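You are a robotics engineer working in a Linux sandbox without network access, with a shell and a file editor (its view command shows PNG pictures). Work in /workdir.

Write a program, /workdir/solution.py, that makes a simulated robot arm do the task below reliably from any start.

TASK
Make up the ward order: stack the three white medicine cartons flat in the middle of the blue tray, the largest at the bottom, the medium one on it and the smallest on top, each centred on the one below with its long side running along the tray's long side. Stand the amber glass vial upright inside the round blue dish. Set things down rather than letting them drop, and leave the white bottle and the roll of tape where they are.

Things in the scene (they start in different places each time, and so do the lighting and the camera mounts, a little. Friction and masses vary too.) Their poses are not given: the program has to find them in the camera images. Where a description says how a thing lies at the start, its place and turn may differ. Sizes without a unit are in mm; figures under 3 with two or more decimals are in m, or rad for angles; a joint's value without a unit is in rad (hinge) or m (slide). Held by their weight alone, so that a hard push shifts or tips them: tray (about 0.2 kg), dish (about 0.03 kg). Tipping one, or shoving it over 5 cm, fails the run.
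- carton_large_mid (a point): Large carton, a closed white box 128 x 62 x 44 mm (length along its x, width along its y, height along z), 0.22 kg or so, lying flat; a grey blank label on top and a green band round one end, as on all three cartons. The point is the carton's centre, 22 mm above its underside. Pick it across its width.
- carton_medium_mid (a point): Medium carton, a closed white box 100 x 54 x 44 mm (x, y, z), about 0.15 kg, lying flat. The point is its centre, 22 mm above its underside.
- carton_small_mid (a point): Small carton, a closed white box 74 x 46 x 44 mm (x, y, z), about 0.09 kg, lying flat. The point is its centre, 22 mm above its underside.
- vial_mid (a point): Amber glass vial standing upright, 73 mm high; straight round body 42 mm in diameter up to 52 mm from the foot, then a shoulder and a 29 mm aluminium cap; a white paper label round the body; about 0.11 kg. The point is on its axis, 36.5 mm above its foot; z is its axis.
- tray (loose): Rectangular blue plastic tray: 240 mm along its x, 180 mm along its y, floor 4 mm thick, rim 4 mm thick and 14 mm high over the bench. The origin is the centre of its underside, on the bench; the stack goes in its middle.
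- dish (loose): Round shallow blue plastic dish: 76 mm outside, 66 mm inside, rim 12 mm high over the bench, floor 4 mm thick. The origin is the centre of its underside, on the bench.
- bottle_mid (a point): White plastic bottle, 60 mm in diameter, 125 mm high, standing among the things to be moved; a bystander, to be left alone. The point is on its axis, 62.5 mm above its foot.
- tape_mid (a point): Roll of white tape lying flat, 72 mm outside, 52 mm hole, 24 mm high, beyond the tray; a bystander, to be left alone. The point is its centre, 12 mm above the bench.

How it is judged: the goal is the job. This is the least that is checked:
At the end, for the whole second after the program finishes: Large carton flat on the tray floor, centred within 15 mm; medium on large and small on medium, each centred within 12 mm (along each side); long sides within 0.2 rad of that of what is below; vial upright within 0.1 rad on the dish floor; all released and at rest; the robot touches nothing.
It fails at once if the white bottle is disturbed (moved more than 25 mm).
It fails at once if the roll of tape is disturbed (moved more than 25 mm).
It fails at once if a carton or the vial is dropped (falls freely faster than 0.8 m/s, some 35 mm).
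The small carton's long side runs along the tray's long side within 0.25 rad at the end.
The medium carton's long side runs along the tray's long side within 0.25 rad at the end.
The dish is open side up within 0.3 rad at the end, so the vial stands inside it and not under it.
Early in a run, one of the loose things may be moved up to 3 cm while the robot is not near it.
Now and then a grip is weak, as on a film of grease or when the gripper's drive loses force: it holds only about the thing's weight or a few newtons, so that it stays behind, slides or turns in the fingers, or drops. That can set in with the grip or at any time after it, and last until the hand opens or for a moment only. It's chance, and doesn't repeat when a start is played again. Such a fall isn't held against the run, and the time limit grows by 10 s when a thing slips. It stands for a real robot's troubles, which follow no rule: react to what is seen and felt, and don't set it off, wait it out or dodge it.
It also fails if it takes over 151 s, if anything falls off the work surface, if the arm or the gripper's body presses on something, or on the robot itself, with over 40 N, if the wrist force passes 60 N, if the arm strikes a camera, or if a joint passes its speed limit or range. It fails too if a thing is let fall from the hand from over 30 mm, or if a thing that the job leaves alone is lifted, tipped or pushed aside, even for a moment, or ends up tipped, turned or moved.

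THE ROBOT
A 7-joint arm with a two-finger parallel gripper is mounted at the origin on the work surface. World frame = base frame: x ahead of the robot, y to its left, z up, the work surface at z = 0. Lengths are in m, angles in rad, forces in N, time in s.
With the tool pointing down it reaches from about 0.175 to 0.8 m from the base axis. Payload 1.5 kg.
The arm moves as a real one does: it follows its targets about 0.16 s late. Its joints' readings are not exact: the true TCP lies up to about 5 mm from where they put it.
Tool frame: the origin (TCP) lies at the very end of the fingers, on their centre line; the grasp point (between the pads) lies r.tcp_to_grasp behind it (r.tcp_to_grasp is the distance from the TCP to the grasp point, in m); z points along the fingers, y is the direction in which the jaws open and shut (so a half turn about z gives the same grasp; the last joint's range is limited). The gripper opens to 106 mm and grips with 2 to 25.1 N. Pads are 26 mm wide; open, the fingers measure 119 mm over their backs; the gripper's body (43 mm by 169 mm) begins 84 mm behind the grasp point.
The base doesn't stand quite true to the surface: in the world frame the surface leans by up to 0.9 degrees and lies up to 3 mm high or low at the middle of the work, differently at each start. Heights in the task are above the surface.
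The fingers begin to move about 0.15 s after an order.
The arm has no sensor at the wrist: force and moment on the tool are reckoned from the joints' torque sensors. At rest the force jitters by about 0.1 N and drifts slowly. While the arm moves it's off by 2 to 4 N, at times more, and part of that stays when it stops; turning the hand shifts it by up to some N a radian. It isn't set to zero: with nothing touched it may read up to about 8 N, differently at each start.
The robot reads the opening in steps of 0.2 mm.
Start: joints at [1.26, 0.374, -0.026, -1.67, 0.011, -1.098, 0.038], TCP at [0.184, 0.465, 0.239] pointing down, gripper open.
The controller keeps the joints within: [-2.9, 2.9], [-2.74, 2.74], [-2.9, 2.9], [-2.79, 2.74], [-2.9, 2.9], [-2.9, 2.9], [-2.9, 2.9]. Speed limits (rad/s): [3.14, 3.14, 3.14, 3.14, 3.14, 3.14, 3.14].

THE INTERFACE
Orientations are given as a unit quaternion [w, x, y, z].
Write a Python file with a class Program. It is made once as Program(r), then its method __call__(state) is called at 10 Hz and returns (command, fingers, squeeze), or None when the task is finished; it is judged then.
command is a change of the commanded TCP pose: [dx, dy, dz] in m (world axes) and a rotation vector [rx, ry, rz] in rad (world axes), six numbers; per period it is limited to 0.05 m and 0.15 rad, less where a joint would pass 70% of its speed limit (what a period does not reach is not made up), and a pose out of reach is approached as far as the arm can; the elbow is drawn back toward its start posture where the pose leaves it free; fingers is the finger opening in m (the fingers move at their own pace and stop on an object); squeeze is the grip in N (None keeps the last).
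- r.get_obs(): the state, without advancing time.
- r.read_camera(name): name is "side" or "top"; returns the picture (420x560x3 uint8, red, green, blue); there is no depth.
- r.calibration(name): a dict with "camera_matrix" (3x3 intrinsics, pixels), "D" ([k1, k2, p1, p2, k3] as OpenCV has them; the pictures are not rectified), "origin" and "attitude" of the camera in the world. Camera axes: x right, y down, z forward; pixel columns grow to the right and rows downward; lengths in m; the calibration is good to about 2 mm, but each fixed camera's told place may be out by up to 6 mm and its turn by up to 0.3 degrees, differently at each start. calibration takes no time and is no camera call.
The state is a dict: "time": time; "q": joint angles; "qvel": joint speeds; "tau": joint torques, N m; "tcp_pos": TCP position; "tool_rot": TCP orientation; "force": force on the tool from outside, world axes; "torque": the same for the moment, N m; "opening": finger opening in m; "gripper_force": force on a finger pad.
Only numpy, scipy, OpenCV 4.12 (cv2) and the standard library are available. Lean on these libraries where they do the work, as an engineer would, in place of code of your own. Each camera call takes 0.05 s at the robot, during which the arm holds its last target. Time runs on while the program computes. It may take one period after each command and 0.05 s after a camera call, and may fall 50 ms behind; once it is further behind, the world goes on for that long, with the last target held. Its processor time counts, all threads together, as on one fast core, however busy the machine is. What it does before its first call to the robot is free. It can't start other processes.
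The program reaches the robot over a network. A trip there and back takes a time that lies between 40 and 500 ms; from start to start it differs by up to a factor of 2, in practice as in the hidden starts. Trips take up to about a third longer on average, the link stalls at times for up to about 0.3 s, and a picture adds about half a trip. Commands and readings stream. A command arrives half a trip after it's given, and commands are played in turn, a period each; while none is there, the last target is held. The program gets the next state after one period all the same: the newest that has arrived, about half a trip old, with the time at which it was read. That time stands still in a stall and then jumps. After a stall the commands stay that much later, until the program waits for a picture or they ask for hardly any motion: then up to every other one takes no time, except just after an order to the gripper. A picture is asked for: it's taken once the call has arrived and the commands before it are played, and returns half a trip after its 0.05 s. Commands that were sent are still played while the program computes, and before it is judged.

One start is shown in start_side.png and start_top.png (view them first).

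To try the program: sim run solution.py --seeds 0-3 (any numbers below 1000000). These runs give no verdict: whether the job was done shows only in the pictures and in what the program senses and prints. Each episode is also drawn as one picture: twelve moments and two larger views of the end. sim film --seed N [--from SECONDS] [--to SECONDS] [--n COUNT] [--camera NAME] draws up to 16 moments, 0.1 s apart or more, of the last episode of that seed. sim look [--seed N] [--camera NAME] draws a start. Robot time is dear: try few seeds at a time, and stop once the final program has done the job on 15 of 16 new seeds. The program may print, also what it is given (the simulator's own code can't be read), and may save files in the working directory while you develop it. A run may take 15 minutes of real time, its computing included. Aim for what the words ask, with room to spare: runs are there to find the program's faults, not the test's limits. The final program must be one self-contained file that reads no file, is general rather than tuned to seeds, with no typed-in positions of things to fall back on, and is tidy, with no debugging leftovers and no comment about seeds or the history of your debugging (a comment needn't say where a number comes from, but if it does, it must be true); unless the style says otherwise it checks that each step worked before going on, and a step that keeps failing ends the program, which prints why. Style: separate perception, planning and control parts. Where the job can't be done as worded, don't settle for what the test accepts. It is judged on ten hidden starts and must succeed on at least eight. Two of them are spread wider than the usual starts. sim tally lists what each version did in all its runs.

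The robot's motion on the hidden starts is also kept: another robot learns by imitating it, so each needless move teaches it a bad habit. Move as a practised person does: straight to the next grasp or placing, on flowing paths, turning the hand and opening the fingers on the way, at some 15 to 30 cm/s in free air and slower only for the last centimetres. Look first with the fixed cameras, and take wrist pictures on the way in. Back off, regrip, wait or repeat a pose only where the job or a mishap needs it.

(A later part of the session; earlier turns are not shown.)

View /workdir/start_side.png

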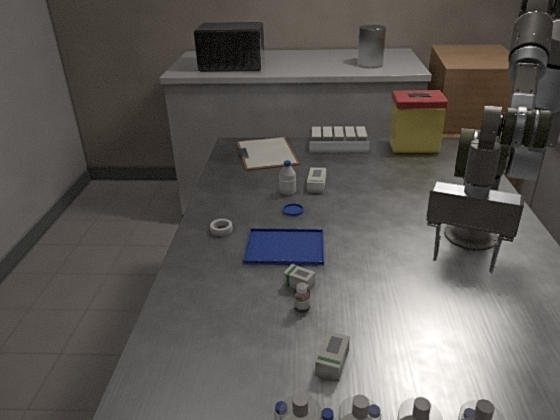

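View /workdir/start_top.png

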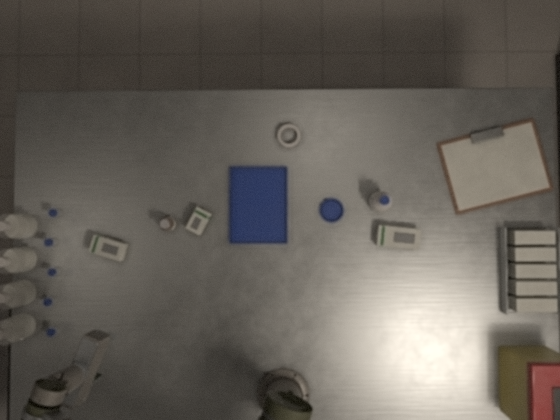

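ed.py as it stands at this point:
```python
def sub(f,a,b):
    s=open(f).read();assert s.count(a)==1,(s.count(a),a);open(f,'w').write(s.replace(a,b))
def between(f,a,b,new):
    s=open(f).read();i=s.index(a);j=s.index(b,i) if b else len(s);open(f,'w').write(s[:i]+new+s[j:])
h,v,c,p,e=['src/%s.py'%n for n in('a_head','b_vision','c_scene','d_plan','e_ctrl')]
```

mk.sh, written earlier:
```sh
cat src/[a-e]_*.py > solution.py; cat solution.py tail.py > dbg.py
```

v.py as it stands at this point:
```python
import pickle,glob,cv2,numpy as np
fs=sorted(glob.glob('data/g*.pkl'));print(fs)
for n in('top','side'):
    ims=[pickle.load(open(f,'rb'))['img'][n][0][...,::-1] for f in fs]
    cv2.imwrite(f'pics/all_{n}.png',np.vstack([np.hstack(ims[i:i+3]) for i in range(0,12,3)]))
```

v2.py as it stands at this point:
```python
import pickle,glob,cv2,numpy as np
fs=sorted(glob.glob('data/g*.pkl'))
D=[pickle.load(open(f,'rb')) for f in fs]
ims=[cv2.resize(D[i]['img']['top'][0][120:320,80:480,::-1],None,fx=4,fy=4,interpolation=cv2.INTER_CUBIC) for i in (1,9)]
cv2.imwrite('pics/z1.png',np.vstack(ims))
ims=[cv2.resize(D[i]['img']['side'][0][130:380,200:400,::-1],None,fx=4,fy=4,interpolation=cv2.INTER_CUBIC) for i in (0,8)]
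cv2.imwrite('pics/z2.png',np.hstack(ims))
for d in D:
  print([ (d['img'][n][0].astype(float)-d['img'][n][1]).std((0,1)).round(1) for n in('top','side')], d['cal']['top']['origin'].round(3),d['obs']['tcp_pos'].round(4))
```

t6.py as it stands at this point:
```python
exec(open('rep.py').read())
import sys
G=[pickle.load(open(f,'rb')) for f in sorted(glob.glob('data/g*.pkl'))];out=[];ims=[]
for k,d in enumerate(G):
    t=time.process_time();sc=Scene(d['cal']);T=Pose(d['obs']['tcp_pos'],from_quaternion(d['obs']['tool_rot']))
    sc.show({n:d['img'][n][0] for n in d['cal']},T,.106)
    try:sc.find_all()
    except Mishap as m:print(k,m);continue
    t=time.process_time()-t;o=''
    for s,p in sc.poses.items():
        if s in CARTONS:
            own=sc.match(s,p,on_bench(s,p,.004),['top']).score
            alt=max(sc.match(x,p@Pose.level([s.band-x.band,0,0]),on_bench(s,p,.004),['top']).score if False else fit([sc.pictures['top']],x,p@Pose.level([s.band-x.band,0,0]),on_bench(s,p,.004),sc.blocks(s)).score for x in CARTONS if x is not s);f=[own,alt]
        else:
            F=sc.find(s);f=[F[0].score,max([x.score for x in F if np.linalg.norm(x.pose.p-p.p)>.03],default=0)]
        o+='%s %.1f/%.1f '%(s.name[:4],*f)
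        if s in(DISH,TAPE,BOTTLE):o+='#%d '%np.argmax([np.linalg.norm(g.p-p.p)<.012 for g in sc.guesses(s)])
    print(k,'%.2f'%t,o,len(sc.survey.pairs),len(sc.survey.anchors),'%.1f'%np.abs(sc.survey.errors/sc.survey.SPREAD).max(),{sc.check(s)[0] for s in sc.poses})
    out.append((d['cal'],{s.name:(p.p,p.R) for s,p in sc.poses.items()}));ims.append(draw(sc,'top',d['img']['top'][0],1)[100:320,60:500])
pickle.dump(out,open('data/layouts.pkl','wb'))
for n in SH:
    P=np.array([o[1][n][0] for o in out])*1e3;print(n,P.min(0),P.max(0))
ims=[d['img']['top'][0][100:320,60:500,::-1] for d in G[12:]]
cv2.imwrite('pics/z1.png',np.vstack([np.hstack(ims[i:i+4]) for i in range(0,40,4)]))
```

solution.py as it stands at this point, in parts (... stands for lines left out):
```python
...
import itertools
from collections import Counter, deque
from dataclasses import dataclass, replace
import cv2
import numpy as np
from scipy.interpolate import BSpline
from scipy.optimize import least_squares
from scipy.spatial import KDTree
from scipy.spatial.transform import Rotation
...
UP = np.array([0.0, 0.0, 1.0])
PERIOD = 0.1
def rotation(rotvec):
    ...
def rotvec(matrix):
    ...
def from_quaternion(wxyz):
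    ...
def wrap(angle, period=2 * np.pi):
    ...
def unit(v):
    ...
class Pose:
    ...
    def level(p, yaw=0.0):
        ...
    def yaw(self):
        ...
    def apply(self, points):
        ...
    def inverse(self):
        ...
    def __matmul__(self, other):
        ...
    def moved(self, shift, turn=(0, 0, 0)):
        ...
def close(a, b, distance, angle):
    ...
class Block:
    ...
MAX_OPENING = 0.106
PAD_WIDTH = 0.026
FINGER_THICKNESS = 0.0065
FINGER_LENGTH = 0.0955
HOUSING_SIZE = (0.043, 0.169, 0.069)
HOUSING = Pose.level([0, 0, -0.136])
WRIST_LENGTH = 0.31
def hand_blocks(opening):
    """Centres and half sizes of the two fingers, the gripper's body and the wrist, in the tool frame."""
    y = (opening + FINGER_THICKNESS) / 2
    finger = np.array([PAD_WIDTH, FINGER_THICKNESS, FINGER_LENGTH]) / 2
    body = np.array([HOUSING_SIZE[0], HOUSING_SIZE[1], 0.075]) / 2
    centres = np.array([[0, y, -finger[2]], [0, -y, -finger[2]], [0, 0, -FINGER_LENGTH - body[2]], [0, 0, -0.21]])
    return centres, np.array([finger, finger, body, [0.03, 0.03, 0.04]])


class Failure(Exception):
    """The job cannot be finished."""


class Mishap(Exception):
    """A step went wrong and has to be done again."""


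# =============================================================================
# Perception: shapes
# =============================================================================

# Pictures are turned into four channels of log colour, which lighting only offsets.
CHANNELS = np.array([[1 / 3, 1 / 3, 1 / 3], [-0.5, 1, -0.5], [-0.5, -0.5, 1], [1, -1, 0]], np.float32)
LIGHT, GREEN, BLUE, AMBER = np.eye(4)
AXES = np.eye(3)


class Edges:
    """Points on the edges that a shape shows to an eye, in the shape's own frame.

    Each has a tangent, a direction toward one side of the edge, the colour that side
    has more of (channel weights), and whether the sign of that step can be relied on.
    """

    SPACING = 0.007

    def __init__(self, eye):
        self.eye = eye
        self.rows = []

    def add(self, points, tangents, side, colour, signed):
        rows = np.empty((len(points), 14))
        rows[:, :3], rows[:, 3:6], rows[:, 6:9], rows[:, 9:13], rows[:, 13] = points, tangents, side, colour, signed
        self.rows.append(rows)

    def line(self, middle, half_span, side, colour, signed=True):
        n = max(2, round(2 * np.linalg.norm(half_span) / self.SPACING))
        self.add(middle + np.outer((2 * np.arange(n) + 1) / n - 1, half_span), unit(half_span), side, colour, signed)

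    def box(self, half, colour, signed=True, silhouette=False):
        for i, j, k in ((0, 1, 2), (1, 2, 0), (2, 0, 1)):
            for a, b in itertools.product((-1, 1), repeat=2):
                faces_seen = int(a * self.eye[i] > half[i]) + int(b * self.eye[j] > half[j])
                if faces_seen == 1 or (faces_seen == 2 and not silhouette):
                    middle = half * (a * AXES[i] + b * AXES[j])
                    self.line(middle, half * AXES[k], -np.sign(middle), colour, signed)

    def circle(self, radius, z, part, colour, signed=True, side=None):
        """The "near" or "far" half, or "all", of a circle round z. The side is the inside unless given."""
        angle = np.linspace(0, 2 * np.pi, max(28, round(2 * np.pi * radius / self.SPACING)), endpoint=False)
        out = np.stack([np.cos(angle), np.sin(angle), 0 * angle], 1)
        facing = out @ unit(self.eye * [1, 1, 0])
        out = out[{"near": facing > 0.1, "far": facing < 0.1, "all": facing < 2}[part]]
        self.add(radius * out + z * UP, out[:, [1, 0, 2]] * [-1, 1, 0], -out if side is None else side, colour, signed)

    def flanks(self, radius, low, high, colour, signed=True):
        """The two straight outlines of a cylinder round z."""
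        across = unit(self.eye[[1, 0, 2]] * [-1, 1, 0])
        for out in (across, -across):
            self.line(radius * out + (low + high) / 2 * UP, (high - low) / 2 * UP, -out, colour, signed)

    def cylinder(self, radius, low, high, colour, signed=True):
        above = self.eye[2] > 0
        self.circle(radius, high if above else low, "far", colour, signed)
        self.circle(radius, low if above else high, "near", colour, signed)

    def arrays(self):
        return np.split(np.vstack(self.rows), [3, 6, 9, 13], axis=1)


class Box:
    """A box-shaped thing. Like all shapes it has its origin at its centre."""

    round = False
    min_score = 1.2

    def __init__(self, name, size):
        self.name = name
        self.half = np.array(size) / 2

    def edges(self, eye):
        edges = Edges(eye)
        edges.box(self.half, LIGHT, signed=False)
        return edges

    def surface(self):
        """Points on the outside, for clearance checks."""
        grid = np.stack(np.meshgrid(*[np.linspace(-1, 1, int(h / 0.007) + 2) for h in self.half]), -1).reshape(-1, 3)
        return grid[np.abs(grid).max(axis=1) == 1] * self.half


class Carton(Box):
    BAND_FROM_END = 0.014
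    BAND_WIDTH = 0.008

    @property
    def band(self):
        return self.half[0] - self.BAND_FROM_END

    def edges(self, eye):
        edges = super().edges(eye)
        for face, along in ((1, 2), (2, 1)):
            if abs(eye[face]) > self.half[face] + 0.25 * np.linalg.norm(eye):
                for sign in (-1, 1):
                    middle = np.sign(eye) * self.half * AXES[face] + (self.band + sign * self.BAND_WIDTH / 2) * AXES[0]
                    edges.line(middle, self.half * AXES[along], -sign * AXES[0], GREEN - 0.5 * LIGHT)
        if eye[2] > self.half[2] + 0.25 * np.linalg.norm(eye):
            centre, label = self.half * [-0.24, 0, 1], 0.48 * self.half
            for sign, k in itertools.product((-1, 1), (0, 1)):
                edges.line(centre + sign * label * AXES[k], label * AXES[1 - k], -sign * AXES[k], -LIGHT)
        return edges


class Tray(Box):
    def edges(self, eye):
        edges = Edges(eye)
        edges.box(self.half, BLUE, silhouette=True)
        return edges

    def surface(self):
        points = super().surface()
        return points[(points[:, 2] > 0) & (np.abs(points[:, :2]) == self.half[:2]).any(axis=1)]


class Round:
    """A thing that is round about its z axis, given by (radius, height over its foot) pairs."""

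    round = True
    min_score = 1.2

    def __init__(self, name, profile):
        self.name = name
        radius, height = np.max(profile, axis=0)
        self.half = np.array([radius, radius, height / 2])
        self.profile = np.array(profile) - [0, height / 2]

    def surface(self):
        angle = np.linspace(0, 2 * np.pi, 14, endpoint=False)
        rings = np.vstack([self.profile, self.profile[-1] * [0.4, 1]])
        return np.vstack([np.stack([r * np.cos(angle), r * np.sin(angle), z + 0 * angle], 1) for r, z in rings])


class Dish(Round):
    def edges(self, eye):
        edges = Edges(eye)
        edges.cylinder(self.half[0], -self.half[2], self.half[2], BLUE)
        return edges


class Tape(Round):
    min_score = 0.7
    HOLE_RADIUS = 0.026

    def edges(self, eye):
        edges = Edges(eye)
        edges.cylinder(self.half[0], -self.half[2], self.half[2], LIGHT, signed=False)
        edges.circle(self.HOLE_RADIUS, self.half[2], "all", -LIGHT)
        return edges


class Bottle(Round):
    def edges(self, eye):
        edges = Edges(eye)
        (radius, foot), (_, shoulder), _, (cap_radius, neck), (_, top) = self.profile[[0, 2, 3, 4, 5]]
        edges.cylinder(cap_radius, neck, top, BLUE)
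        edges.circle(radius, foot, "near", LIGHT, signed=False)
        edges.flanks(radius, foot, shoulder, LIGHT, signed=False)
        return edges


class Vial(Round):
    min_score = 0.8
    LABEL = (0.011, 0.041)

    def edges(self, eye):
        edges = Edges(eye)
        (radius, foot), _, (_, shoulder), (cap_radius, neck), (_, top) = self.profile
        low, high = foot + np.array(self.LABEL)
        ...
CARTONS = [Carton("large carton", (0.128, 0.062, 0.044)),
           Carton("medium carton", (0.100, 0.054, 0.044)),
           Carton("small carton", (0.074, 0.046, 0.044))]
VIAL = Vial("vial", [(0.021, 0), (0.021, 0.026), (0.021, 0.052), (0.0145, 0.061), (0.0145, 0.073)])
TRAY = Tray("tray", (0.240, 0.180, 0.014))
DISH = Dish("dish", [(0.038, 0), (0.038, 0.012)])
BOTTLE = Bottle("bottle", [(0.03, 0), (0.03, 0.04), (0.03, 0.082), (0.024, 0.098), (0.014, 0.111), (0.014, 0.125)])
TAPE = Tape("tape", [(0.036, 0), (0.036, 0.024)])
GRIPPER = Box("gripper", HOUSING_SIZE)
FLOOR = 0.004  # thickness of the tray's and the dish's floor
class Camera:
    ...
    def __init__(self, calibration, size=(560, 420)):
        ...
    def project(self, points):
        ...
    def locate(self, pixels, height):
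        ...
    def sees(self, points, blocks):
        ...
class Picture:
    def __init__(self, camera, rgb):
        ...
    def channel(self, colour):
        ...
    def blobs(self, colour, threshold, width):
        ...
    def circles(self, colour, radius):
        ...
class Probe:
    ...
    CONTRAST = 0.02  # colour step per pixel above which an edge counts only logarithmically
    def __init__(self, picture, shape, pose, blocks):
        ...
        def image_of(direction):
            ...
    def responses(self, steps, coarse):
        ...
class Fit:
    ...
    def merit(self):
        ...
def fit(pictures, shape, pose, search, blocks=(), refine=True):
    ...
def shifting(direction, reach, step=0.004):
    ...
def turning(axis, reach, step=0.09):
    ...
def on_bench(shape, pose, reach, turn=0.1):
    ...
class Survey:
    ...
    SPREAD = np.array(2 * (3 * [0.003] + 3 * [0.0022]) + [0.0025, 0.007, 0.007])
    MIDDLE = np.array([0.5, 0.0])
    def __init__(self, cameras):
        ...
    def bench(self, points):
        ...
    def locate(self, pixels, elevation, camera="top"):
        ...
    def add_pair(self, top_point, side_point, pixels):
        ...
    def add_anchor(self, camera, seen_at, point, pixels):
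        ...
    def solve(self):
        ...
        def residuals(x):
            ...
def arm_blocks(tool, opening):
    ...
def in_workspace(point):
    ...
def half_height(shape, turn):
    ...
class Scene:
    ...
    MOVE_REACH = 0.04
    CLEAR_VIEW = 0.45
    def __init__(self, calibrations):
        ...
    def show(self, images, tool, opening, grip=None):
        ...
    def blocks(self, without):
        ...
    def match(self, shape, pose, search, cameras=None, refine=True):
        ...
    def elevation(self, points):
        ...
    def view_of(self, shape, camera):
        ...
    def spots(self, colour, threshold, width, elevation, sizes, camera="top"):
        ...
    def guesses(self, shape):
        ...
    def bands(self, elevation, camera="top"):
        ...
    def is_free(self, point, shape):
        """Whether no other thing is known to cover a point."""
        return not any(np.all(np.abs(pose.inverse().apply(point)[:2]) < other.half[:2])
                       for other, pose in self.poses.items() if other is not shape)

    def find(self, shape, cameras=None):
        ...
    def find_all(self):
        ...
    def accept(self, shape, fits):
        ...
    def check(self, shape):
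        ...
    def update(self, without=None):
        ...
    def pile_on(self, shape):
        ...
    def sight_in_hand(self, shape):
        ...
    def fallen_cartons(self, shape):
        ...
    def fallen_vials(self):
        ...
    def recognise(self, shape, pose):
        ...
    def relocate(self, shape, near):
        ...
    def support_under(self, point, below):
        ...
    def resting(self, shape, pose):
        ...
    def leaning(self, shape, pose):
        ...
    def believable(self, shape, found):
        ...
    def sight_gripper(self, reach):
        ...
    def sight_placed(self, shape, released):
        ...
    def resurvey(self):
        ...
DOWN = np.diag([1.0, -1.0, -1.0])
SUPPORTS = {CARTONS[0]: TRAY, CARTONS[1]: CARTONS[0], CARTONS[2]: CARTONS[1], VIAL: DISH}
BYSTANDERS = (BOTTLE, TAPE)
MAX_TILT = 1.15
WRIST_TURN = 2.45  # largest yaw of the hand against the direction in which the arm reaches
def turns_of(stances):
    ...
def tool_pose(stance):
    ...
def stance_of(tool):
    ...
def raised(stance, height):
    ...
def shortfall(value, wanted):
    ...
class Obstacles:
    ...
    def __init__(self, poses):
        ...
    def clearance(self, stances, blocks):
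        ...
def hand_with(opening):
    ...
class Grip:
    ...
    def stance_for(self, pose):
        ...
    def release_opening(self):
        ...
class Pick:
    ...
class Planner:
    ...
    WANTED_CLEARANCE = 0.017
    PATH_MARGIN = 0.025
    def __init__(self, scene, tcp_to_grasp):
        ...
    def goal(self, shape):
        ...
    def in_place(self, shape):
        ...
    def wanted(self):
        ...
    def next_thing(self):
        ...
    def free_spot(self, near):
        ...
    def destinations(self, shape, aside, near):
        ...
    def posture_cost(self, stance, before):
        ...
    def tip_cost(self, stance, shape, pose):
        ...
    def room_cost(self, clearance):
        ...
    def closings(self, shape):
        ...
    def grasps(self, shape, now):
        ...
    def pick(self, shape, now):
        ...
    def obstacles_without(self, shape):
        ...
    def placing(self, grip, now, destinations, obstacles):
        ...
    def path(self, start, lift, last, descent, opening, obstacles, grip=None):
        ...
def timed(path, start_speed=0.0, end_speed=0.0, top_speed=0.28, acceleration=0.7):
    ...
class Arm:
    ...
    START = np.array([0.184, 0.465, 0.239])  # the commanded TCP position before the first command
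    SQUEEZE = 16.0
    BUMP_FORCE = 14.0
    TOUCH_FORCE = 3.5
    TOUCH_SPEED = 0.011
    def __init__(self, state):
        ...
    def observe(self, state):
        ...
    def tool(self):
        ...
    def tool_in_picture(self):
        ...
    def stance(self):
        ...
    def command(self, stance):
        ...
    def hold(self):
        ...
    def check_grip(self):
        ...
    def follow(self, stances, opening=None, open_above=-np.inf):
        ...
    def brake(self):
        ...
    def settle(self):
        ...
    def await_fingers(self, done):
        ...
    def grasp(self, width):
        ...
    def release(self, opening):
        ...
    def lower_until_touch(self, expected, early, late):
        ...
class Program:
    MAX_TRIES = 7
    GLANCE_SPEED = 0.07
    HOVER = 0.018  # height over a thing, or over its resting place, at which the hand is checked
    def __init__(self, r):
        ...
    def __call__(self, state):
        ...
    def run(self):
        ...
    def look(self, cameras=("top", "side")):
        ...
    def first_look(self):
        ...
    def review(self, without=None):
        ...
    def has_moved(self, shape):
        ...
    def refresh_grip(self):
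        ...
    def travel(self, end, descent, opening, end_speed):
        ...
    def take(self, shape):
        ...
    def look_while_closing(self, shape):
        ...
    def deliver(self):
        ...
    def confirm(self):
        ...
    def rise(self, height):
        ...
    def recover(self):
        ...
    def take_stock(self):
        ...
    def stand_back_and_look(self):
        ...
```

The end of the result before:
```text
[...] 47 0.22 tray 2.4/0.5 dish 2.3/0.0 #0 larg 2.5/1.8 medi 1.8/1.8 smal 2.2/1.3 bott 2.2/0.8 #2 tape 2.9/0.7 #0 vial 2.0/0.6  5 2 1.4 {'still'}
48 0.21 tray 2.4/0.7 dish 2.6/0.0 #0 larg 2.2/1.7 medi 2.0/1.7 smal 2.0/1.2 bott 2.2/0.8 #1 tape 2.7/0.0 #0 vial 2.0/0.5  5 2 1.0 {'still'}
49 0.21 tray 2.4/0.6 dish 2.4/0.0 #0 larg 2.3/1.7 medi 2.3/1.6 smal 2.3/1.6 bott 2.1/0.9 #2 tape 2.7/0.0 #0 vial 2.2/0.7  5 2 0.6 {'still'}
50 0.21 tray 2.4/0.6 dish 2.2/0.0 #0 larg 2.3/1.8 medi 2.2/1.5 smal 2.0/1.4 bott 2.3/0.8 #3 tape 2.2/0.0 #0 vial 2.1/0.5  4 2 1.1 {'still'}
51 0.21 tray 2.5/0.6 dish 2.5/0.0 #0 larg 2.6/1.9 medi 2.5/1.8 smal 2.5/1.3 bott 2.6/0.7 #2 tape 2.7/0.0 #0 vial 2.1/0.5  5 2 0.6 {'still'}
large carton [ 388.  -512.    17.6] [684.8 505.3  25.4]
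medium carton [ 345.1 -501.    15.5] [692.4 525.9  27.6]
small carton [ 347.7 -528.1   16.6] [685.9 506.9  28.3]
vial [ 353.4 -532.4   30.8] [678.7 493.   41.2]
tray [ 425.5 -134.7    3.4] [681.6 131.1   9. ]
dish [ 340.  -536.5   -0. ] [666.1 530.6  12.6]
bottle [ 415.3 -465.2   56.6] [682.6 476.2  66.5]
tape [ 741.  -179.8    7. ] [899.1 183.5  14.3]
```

```bash
cd /workdir; python3 - <<'E'
from ed import *
sub(c,'''np.abs(pose.inverse().apply(point)[:2]) < other.half[:2])''','''np.abs(pose.inverse().apply(point)[:2]) < other.half[:2] + 0.02 * (other is TRAY))''')
sub(c,'"""Whether no other thing is known to cover a point."""','"""Whether a point is off the other things, and clear of the tray\'s rim."""')
sub(v,'min_score = 0.8\n    LABEL','min_score = 0.9\n    LABEL')
sub(v,'    min_score = 0.7\n','')
E
sh mk.sh; cat > t7.py <<'E'
exec(open('rep.py').read())
G=[pickle.load(open(f,'rb')) for f in sorted(glob.glob('data/g*.pkl'))];rows=[]
for k in (2,23,36):
    d=G[k];sc=Scene(d['cal']);T=Pose(d['obs']['tcp_pos'],from_quaternion(d['obs']['tool_rot']))
    sc.show({n:d['img'][n][0] for n in d['cal']},T,.106);sc.find_all()
    print(k,sc.survey.errors/sc.survey.SPREAD,[(c is sc.cameras['top'],c.project(p)-u) for c,u,p,_ in sc.survey.anchors],[(s.name,(sc.check(s)[1].p-p.p)*1e3) for s,p in sc.poses.items()])
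    rows.append(np.hstack([draw(sc,'top',d['img']['top'][0],3)[330:1000,240:1500],draw(sc,'side',d['img']['side'][0],3)[400:1070,560:1260]]))
cv2.imwrite('pics/z1.png',np.vstack(rows))
E
python3 t7.py
cat > t8.py <<'E'
exec(open('rep.py').read())
rng=np.random.default_rng(0);N=0;T=[];worst=[]
for k,(cal,lay) in enumerate(pickle.load(open('data/layouts.pkl','rb'))):
  for rep in range(3):
    sc=Scene(cal);sc.poses={SH[n]:Pose(np.r_[p[:2],SH[n].half[2]],R) for n,(p,R) in lay.items()}
    if rep:
      for _ in range(200):   # nudge one thing toward its neighbours, leaving a gap of 8 mm or more
        s=[*CARTONS,VIAL,DISH,TRAY][rng.integers(6)];a=rng.uniform(0,7);q=sc.poses[s].moved(.03*np.array([np.cos(a),np.sin(a),0]))
        g=min(KDTree(q.apply(s.surface())[:,:2]).query(p.apply(o.surface())[:,:2])[0].min() for o,p in sc.poses.items() if o is not s)
        if .009<g<.02:sc.poses[s]=q;break
    pl=Planner(sc,.0115);now=np.array([.184,.465,.239,1.194,0]);lift=0
    for s in SUPPORTS:
        t=time.process_time()
        try:pk=pl.pick(s,now)
        except Failure as f:print(k,rep,f);break
        ob=Obstacles(sc.poses);c0=ob.clearance(pk.stance,hand_with(pk.opening))[0]
        p1,_=pl.path(now,lift,raised(pk.stance,pk.depth+.018),.005,pk.opening,ob);c1=ob.clearance(p1[12:],hand_with(pk.opening)).min();t1=time.process_time()-t;t=time.process_time()
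        o=sc.poses.pop(s);ob=Obstacles(sc.poses);g=pl.placing(pk.grip,pk.stance,pl.destinations(s,False,o.p),ob)[1];e=pk.grip.stance_for(g)
        p2,_=pl.path(pk.stance,pk.depth+.004,raised(e,.018),.015,pk.grip.width,ob,pk.grip);t2=time.process_time()-t
        c2=ob.clearance(p2[12:],hand_with(pk.grip.width)+[Block(pk.grip.in_hand,s.half)]).min();c3=ob.clearance(e,hand_with(pk.grip.release_opening))[0]
        L=lambda p:np.linalg.norm(np.diff(p[:,:3],axis=0),axis=1).sum()-np.linalg.norm(p[0,:2]-p[-1,:2])
        q7=max(np.abs(p[:,3]-np.arctan2(p[:,1],p[:,0])).max() for p in(p1,p2));T.append((t1,t2,L(p1),L(p2),abs(e[3]-pk.stance[3]),q7,len(timed(p1)),len(timed(p2))))
        if min(c0,c1,c2,c3)<.009 or pk.stance[4] or max(t1,t2)>.4 or L(p2)>.36:print(k,rep,s.name,np.array([c0,c1,c2,c3])*1e3,'tilt',pk.stance[4],round(pk.opening*1e3),pk.grip.in_hand.p*1e3,'%.2f %.2f'%(t1,t2),'extra %.2f'%L(p2))
        sc.poses[s]=g;now=e;lift=pk.depth+.012
np.set_printoptions(precision=2);print(np.percentile(T,[50,90,99,100],axis=0))
E
python3 t8.py
```

View /workdir/pics/z1.png

```text
2 [-0.4 -0.2  0.1 -0.3  0.3  0.7 -0.7 -0.3  1.   0.   0.8 -0.9  0.3  0.5 -1.6] [(True, array([-0.1,  0.8])), (False, array([ 0.2, -1.3]))] [('tray', array([-0.3,  6.4,  0. ])), ('dish', array([0.3, 0.3, 0. ])), ('large carton', array([-0.9, -0.7,  0. ])), ('medium carton', array([0.3, 0.3, 0. ])), ('small carton', array([0., 0., 0.])), ('bottle', array([0., 0., 0.])), ('tape', array([0. , 4.9, 0. ])), ('vial', array([0., 0., 0.]))]
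23 [ 1.9 -0.1  0.1 -0.2 -2.2 -0.6 -0.6  0.5 -1.9  1.7  0.6 -0.5  0.3  0.6 -0.2] [(False, array([-1.3,  1.4]))] [('tray', array([ 0.6, -0.9,  0. ])), ('dish', array([-0.4,  2. ,  0. ])), ('large carton', array([0. , 0.3, 0. ])), ('medium carton', array([0.4, 0.3, 0. ])), ('small carton', array([ 0. , -0.7,  0. ])), ('bottle', array([0., 0., 0.])), ('tape', array([0., 0., 0.])), ('vial', array([0., 0., 0.]))]
36 [-1.7 -0.2 -0.2 -0.2  1.9  0.6  1.5 -0.2  0.6 -0.7 -1.1  1.1 -0.3 -0.7  0.4] [(True, array([0.3, 0. ])), (False, array([ 0.1, -0.1]))] [('tray', array([1.2, 0.3, 0. ])), ('dish', array([0. , 0.3, 0. ])), ('large carton', array([-0.3, -0.4,  0. ])), ('medium carton', array([0.3, 0.9, 0. ])), ('small carton', array([0., 0., 0.])), ('bottle', array([0., 0., 0.])), ('tape', array([0., 0., 0.])), ('vial', array([0., 0., 0.]))]
11 0 large carton [16.2 13.6 23.5 40. ] tilt -0.2 96 [ 6.4 -0.  -3.1] 0.22 0.17 extra 0.59
11 1 large carton [16.7 16.9  3.6 40.2] tilt 0.0 106 [ 0.   0.  -4.5] 0.20 0.18 extra 0.40
11 2 large carton [17.5 17.8  4.7 40.2] tilt 0.0 106 [ 0.   0.  -4.5] 0.31 0.25 extra 0.40
14 0 medium carton [17.8 16.4 18.  18.3] tilt 0.2 98 [-6.4  0.  -3.1] 0.39 0.27 extra 0.08
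14 1 medium carton [12.  12.7  5.4 25.2] tilt 0.0 78 [-16.    0.    1.5] 0.53 0.37 extra 0.10
14 2 medium carton [ 4.   3.1  6.3 17.6] tilt 0.2 70 [-14.3   0.   -1.5] 0.41 0.29 extra 0.08
15 0 vial [22.  23.3  9.  19. ] tilt 0.0 86 [ 0.   0.  -9.5] 0.05 0.44 extra 0.15
15 1 large carton [20.  28.4  8.9 40.2] tilt 0.0 106 [ 0.   0.  -4.5] 0.02 0.01 extra 0.09
15 1 vial [22.  23.3  9.  19. ] tilt 0.0 86 [ 0.   0.  -9.5] 0.02 0.46 extra 0.15
15 2 medium carton [17.  17.7 18.  19.7] tilt 0.0 88 [ 0.   0.  -4.5] 0.03 0.46 extra 0.10
15 2 small carton [22.  21.6 18.  19.7] tilt 0.0 90 [ 0.   0.  -4.5] 0.03 0.41 extra 0.09
15 2 vial [22.  23.3 10.  19. ] tilt 0.0 86 [ 0.   0.  -9.5] 0.03 0.44 extra 0.12
16 0 vial [21.  23.3 10.  19. ] tilt 0.0 86 [ 0.   0.  -9.5] 0.03 0.48 extra 0.10
17 0 small carton [22.  21.6 18.  19.7] tilt 0.0 90 [ 0.   0.  -4.5] 0.03 0.43 extra 0.09
18 0 medium carton [22.  21.6 18.  19.7] tilt 0.0 98 [ 0.   0.  -4.5] 0.09 0.40 extra 0.22
18 0 vial [15.9 19.2 10.  19. ] tilt 0.0 76 [ 0.   0.  -9.5] 0.03 0.46 extra 0.10
18 1 vial [15.9 19.2 10.  19. ] tilt 0.0 76 [ 0.   0.  -9.5] 0.03 0.42 extra 0.10
18 2 vial [15.9 19.2 10.  19. ] tilt 0.0 76 [ 0.   0.  -9.5] 0.03 0.47 extra 0.10
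19 1 medium carton [22.  21.6 18.  19.7] tilt 0.0 98 [ 0.   0.  -4.5] 0.03 0.40 extra 0.08
23 0 medium carton [22.  21.6 18.  19.7] tilt 0.0 98 [ 0.   0.  -4.5] 0.04 0.43 extra 0.10
23 0 vial [22.5 23.3 10.  19. ] tilt 0.0 86 [ 0.   0.  -9.5] 0.02 0.42 extra 0.10
23 1 small carton [22.  21.6 18.  19.7] tilt 0.0 90 [ 0.   0.  -4.5] 0.02 0.43 extra 0.10
23 1 vial [22.5 23.3 10.  19. ] tilt 0.0 86 [ 0.   0.  -9.5] 0.03 0.44 extra 0.10
23 2 medium carton [22.  21.6  6.6 19.7] tilt 0.0 98 [ 0.   0.  -4.5] 0.39 0.33 extra 0.11
23 2 small carton [22.  21.6 18.  19.7] tilt 0.0 90 [ 0.   0.  -4.5] 0.03 0.45 extra 0.10
23 2 vial [22.5 23.3 10.  19. ] tilt 0.0 86 [ 0.   0.  -9.5] 0.02 0.42 extra 0.10
24 0 vial [22.  23.3 10.  19. ] tilt 0.0 86 [ 0.   0.  -9.5] 0.03 0.48 extra 0.09
24 1 vial [22.  23.3 10.  19. ] tilt 0.0 86 [ 0.   0.  -9.5] 0.02 0.42 extra 0.09
24 2 vial [22.  23.3 10.  19. ] tilt 0.0 86 [ 0.   0.  -9.5] 0.03 0.51 extra 0.09
26 0 vial [16.3 19.2  8.7 19. ] tilt 0.0 76 [ 0.   0.  -9.5] 0.04 0.40 extra 0.18
26 1 vial [16.3 19.2  8.7 19. ] tilt 0.0 76 [ 0.   0.  -9.5] 0.03 0.33 extra 0.18
26 2 vial [16.3 19.2  8.7 19. ] tilt 0.0 76 [ 0.   0.  -9.5] 0.03 0.43 extra 0.18
28 1 small carton [22.  21.6  2.5 19.7] tilt 0.0 90 [ 0.   0.  -4.5] 0.05 0.33 extra 0.23
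28 2 medium carton [22.  21.6 18.  19.7] tilt 0.0 98 [ 0.   0.  -4.5] 0.03 0.40 extra 0.09
29 0 medium carton [12.  13.9 18.  21.5] tilt 0.4 78 [-2.3  0.   3.6] 0.40 0.01 extra 0.11
29 1 medium carton [11.8  8.8 10.5 17.6] tilt 0.2 78 [-14.3   0.   -1.5] 0.40 0.29 extra 0.12
29 2 medium carton [ 3.9  9.9 11.4 17.6] tilt 0.2 70 [-14.3   0.   -1.5] 0.09 0.01 extra 0.14
30 0 vial [19.6 23.3 10.  19. ] tilt 0.0 86 [ 0.   0.  -9.5] 0.03 0.52 extra 0.18
33 0 vial [22.5 23.3 10.  19. ] tilt 0.0 86 [ 0.   0.  -9.5] 0.03 0.43 extra 0.09
33 1 vial [22.5 23.3 10.  19. ] tilt 0.0 86 [ 0.   0.  -9.5] 0.03 0.51 extra 0.09
33 2 vial [22.5 23.3 10.  19. ] tilt 0.0 86 [ 0.   0.  -9.5] 0.03 0.54 extra 0.09
34 0 small carton [22.  21.6 18.  19.7] tilt 0.0 90 [ 0.   0.  -4.5] 0.03 0.42 extra 0.09
34 0 vial [22.  23.3  7.7 19. ] tilt 0.0 86 [ 0.   0.  -9.5] 0.03 0.46 extra 0.10
34 1 vial [22.  23.3  7.7 19. ] tilt 0.0 86 [ 0.   0.  -9.5] 0.02 0.37 extra 0.10
34 2 vial [22.  23.3  7.5 19. ] tilt 0.0 86 [ 0.   0.  -9.5] 0.02 0.37 extra 0.13
42 2 medium carton [21.3 21.2 -0.4 19.7] tilt 0.0 98 [ 0.   0.  -4.5] 0.30 0.31 extra 0.29
42 2 vial [22.5 23.3 10.  19. ] tilt 0.0 86 [ 0.   0.  -9.5] 0.03 0.48 extra 0.10
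45 0 vial [22.  23.3 10.  19. ] tilt 0.0 86 [ 0.   0.  -9.5] 0.03 0.41 extra 0.14
46 1 there is no way to take the small carton
47 0 vial [22.  23.3  5.2 19. ] tilt 0.0 86 [ 0.   0.  -9.5] 0.02 0.33 extra 0.13
47 1 vial [22.  23.3  5.2 19. ] tilt 0.0 86 [ 0.   0.  -9.5] 0.02 0.34 extra 0.13
47 2 vial [22.  23.3  5.2 19. ] tilt 0.0 86 [ 0.   0.  -9.5] 0.02 0.34 extra 0.13
48 0 vial [22.5 23.3 10.  19. ] tilt 0.0 86 [ 0.   0.  -9.5] 0.03 0.49 extra 0.09
49 2 vial [22.  23.3 10.  19. ] tilt 0.0 86 [ 0.   0.  -9.5] 0.03 0.44 extra 0.09
[[ 0.02  0.21  0.08  0.1   0.6   0.81 24.   25.  ]
 [ 0.04  0.38  0.09  0.14  1.47  1.57 35.   33.  ]
 [ 0.37  0.48  0.14  0.25  1.95  2.22 43.   40.  ]
 [ 0.53  0.54  0.16  0.59  2.19  2.29 45.   44.  ]]
```

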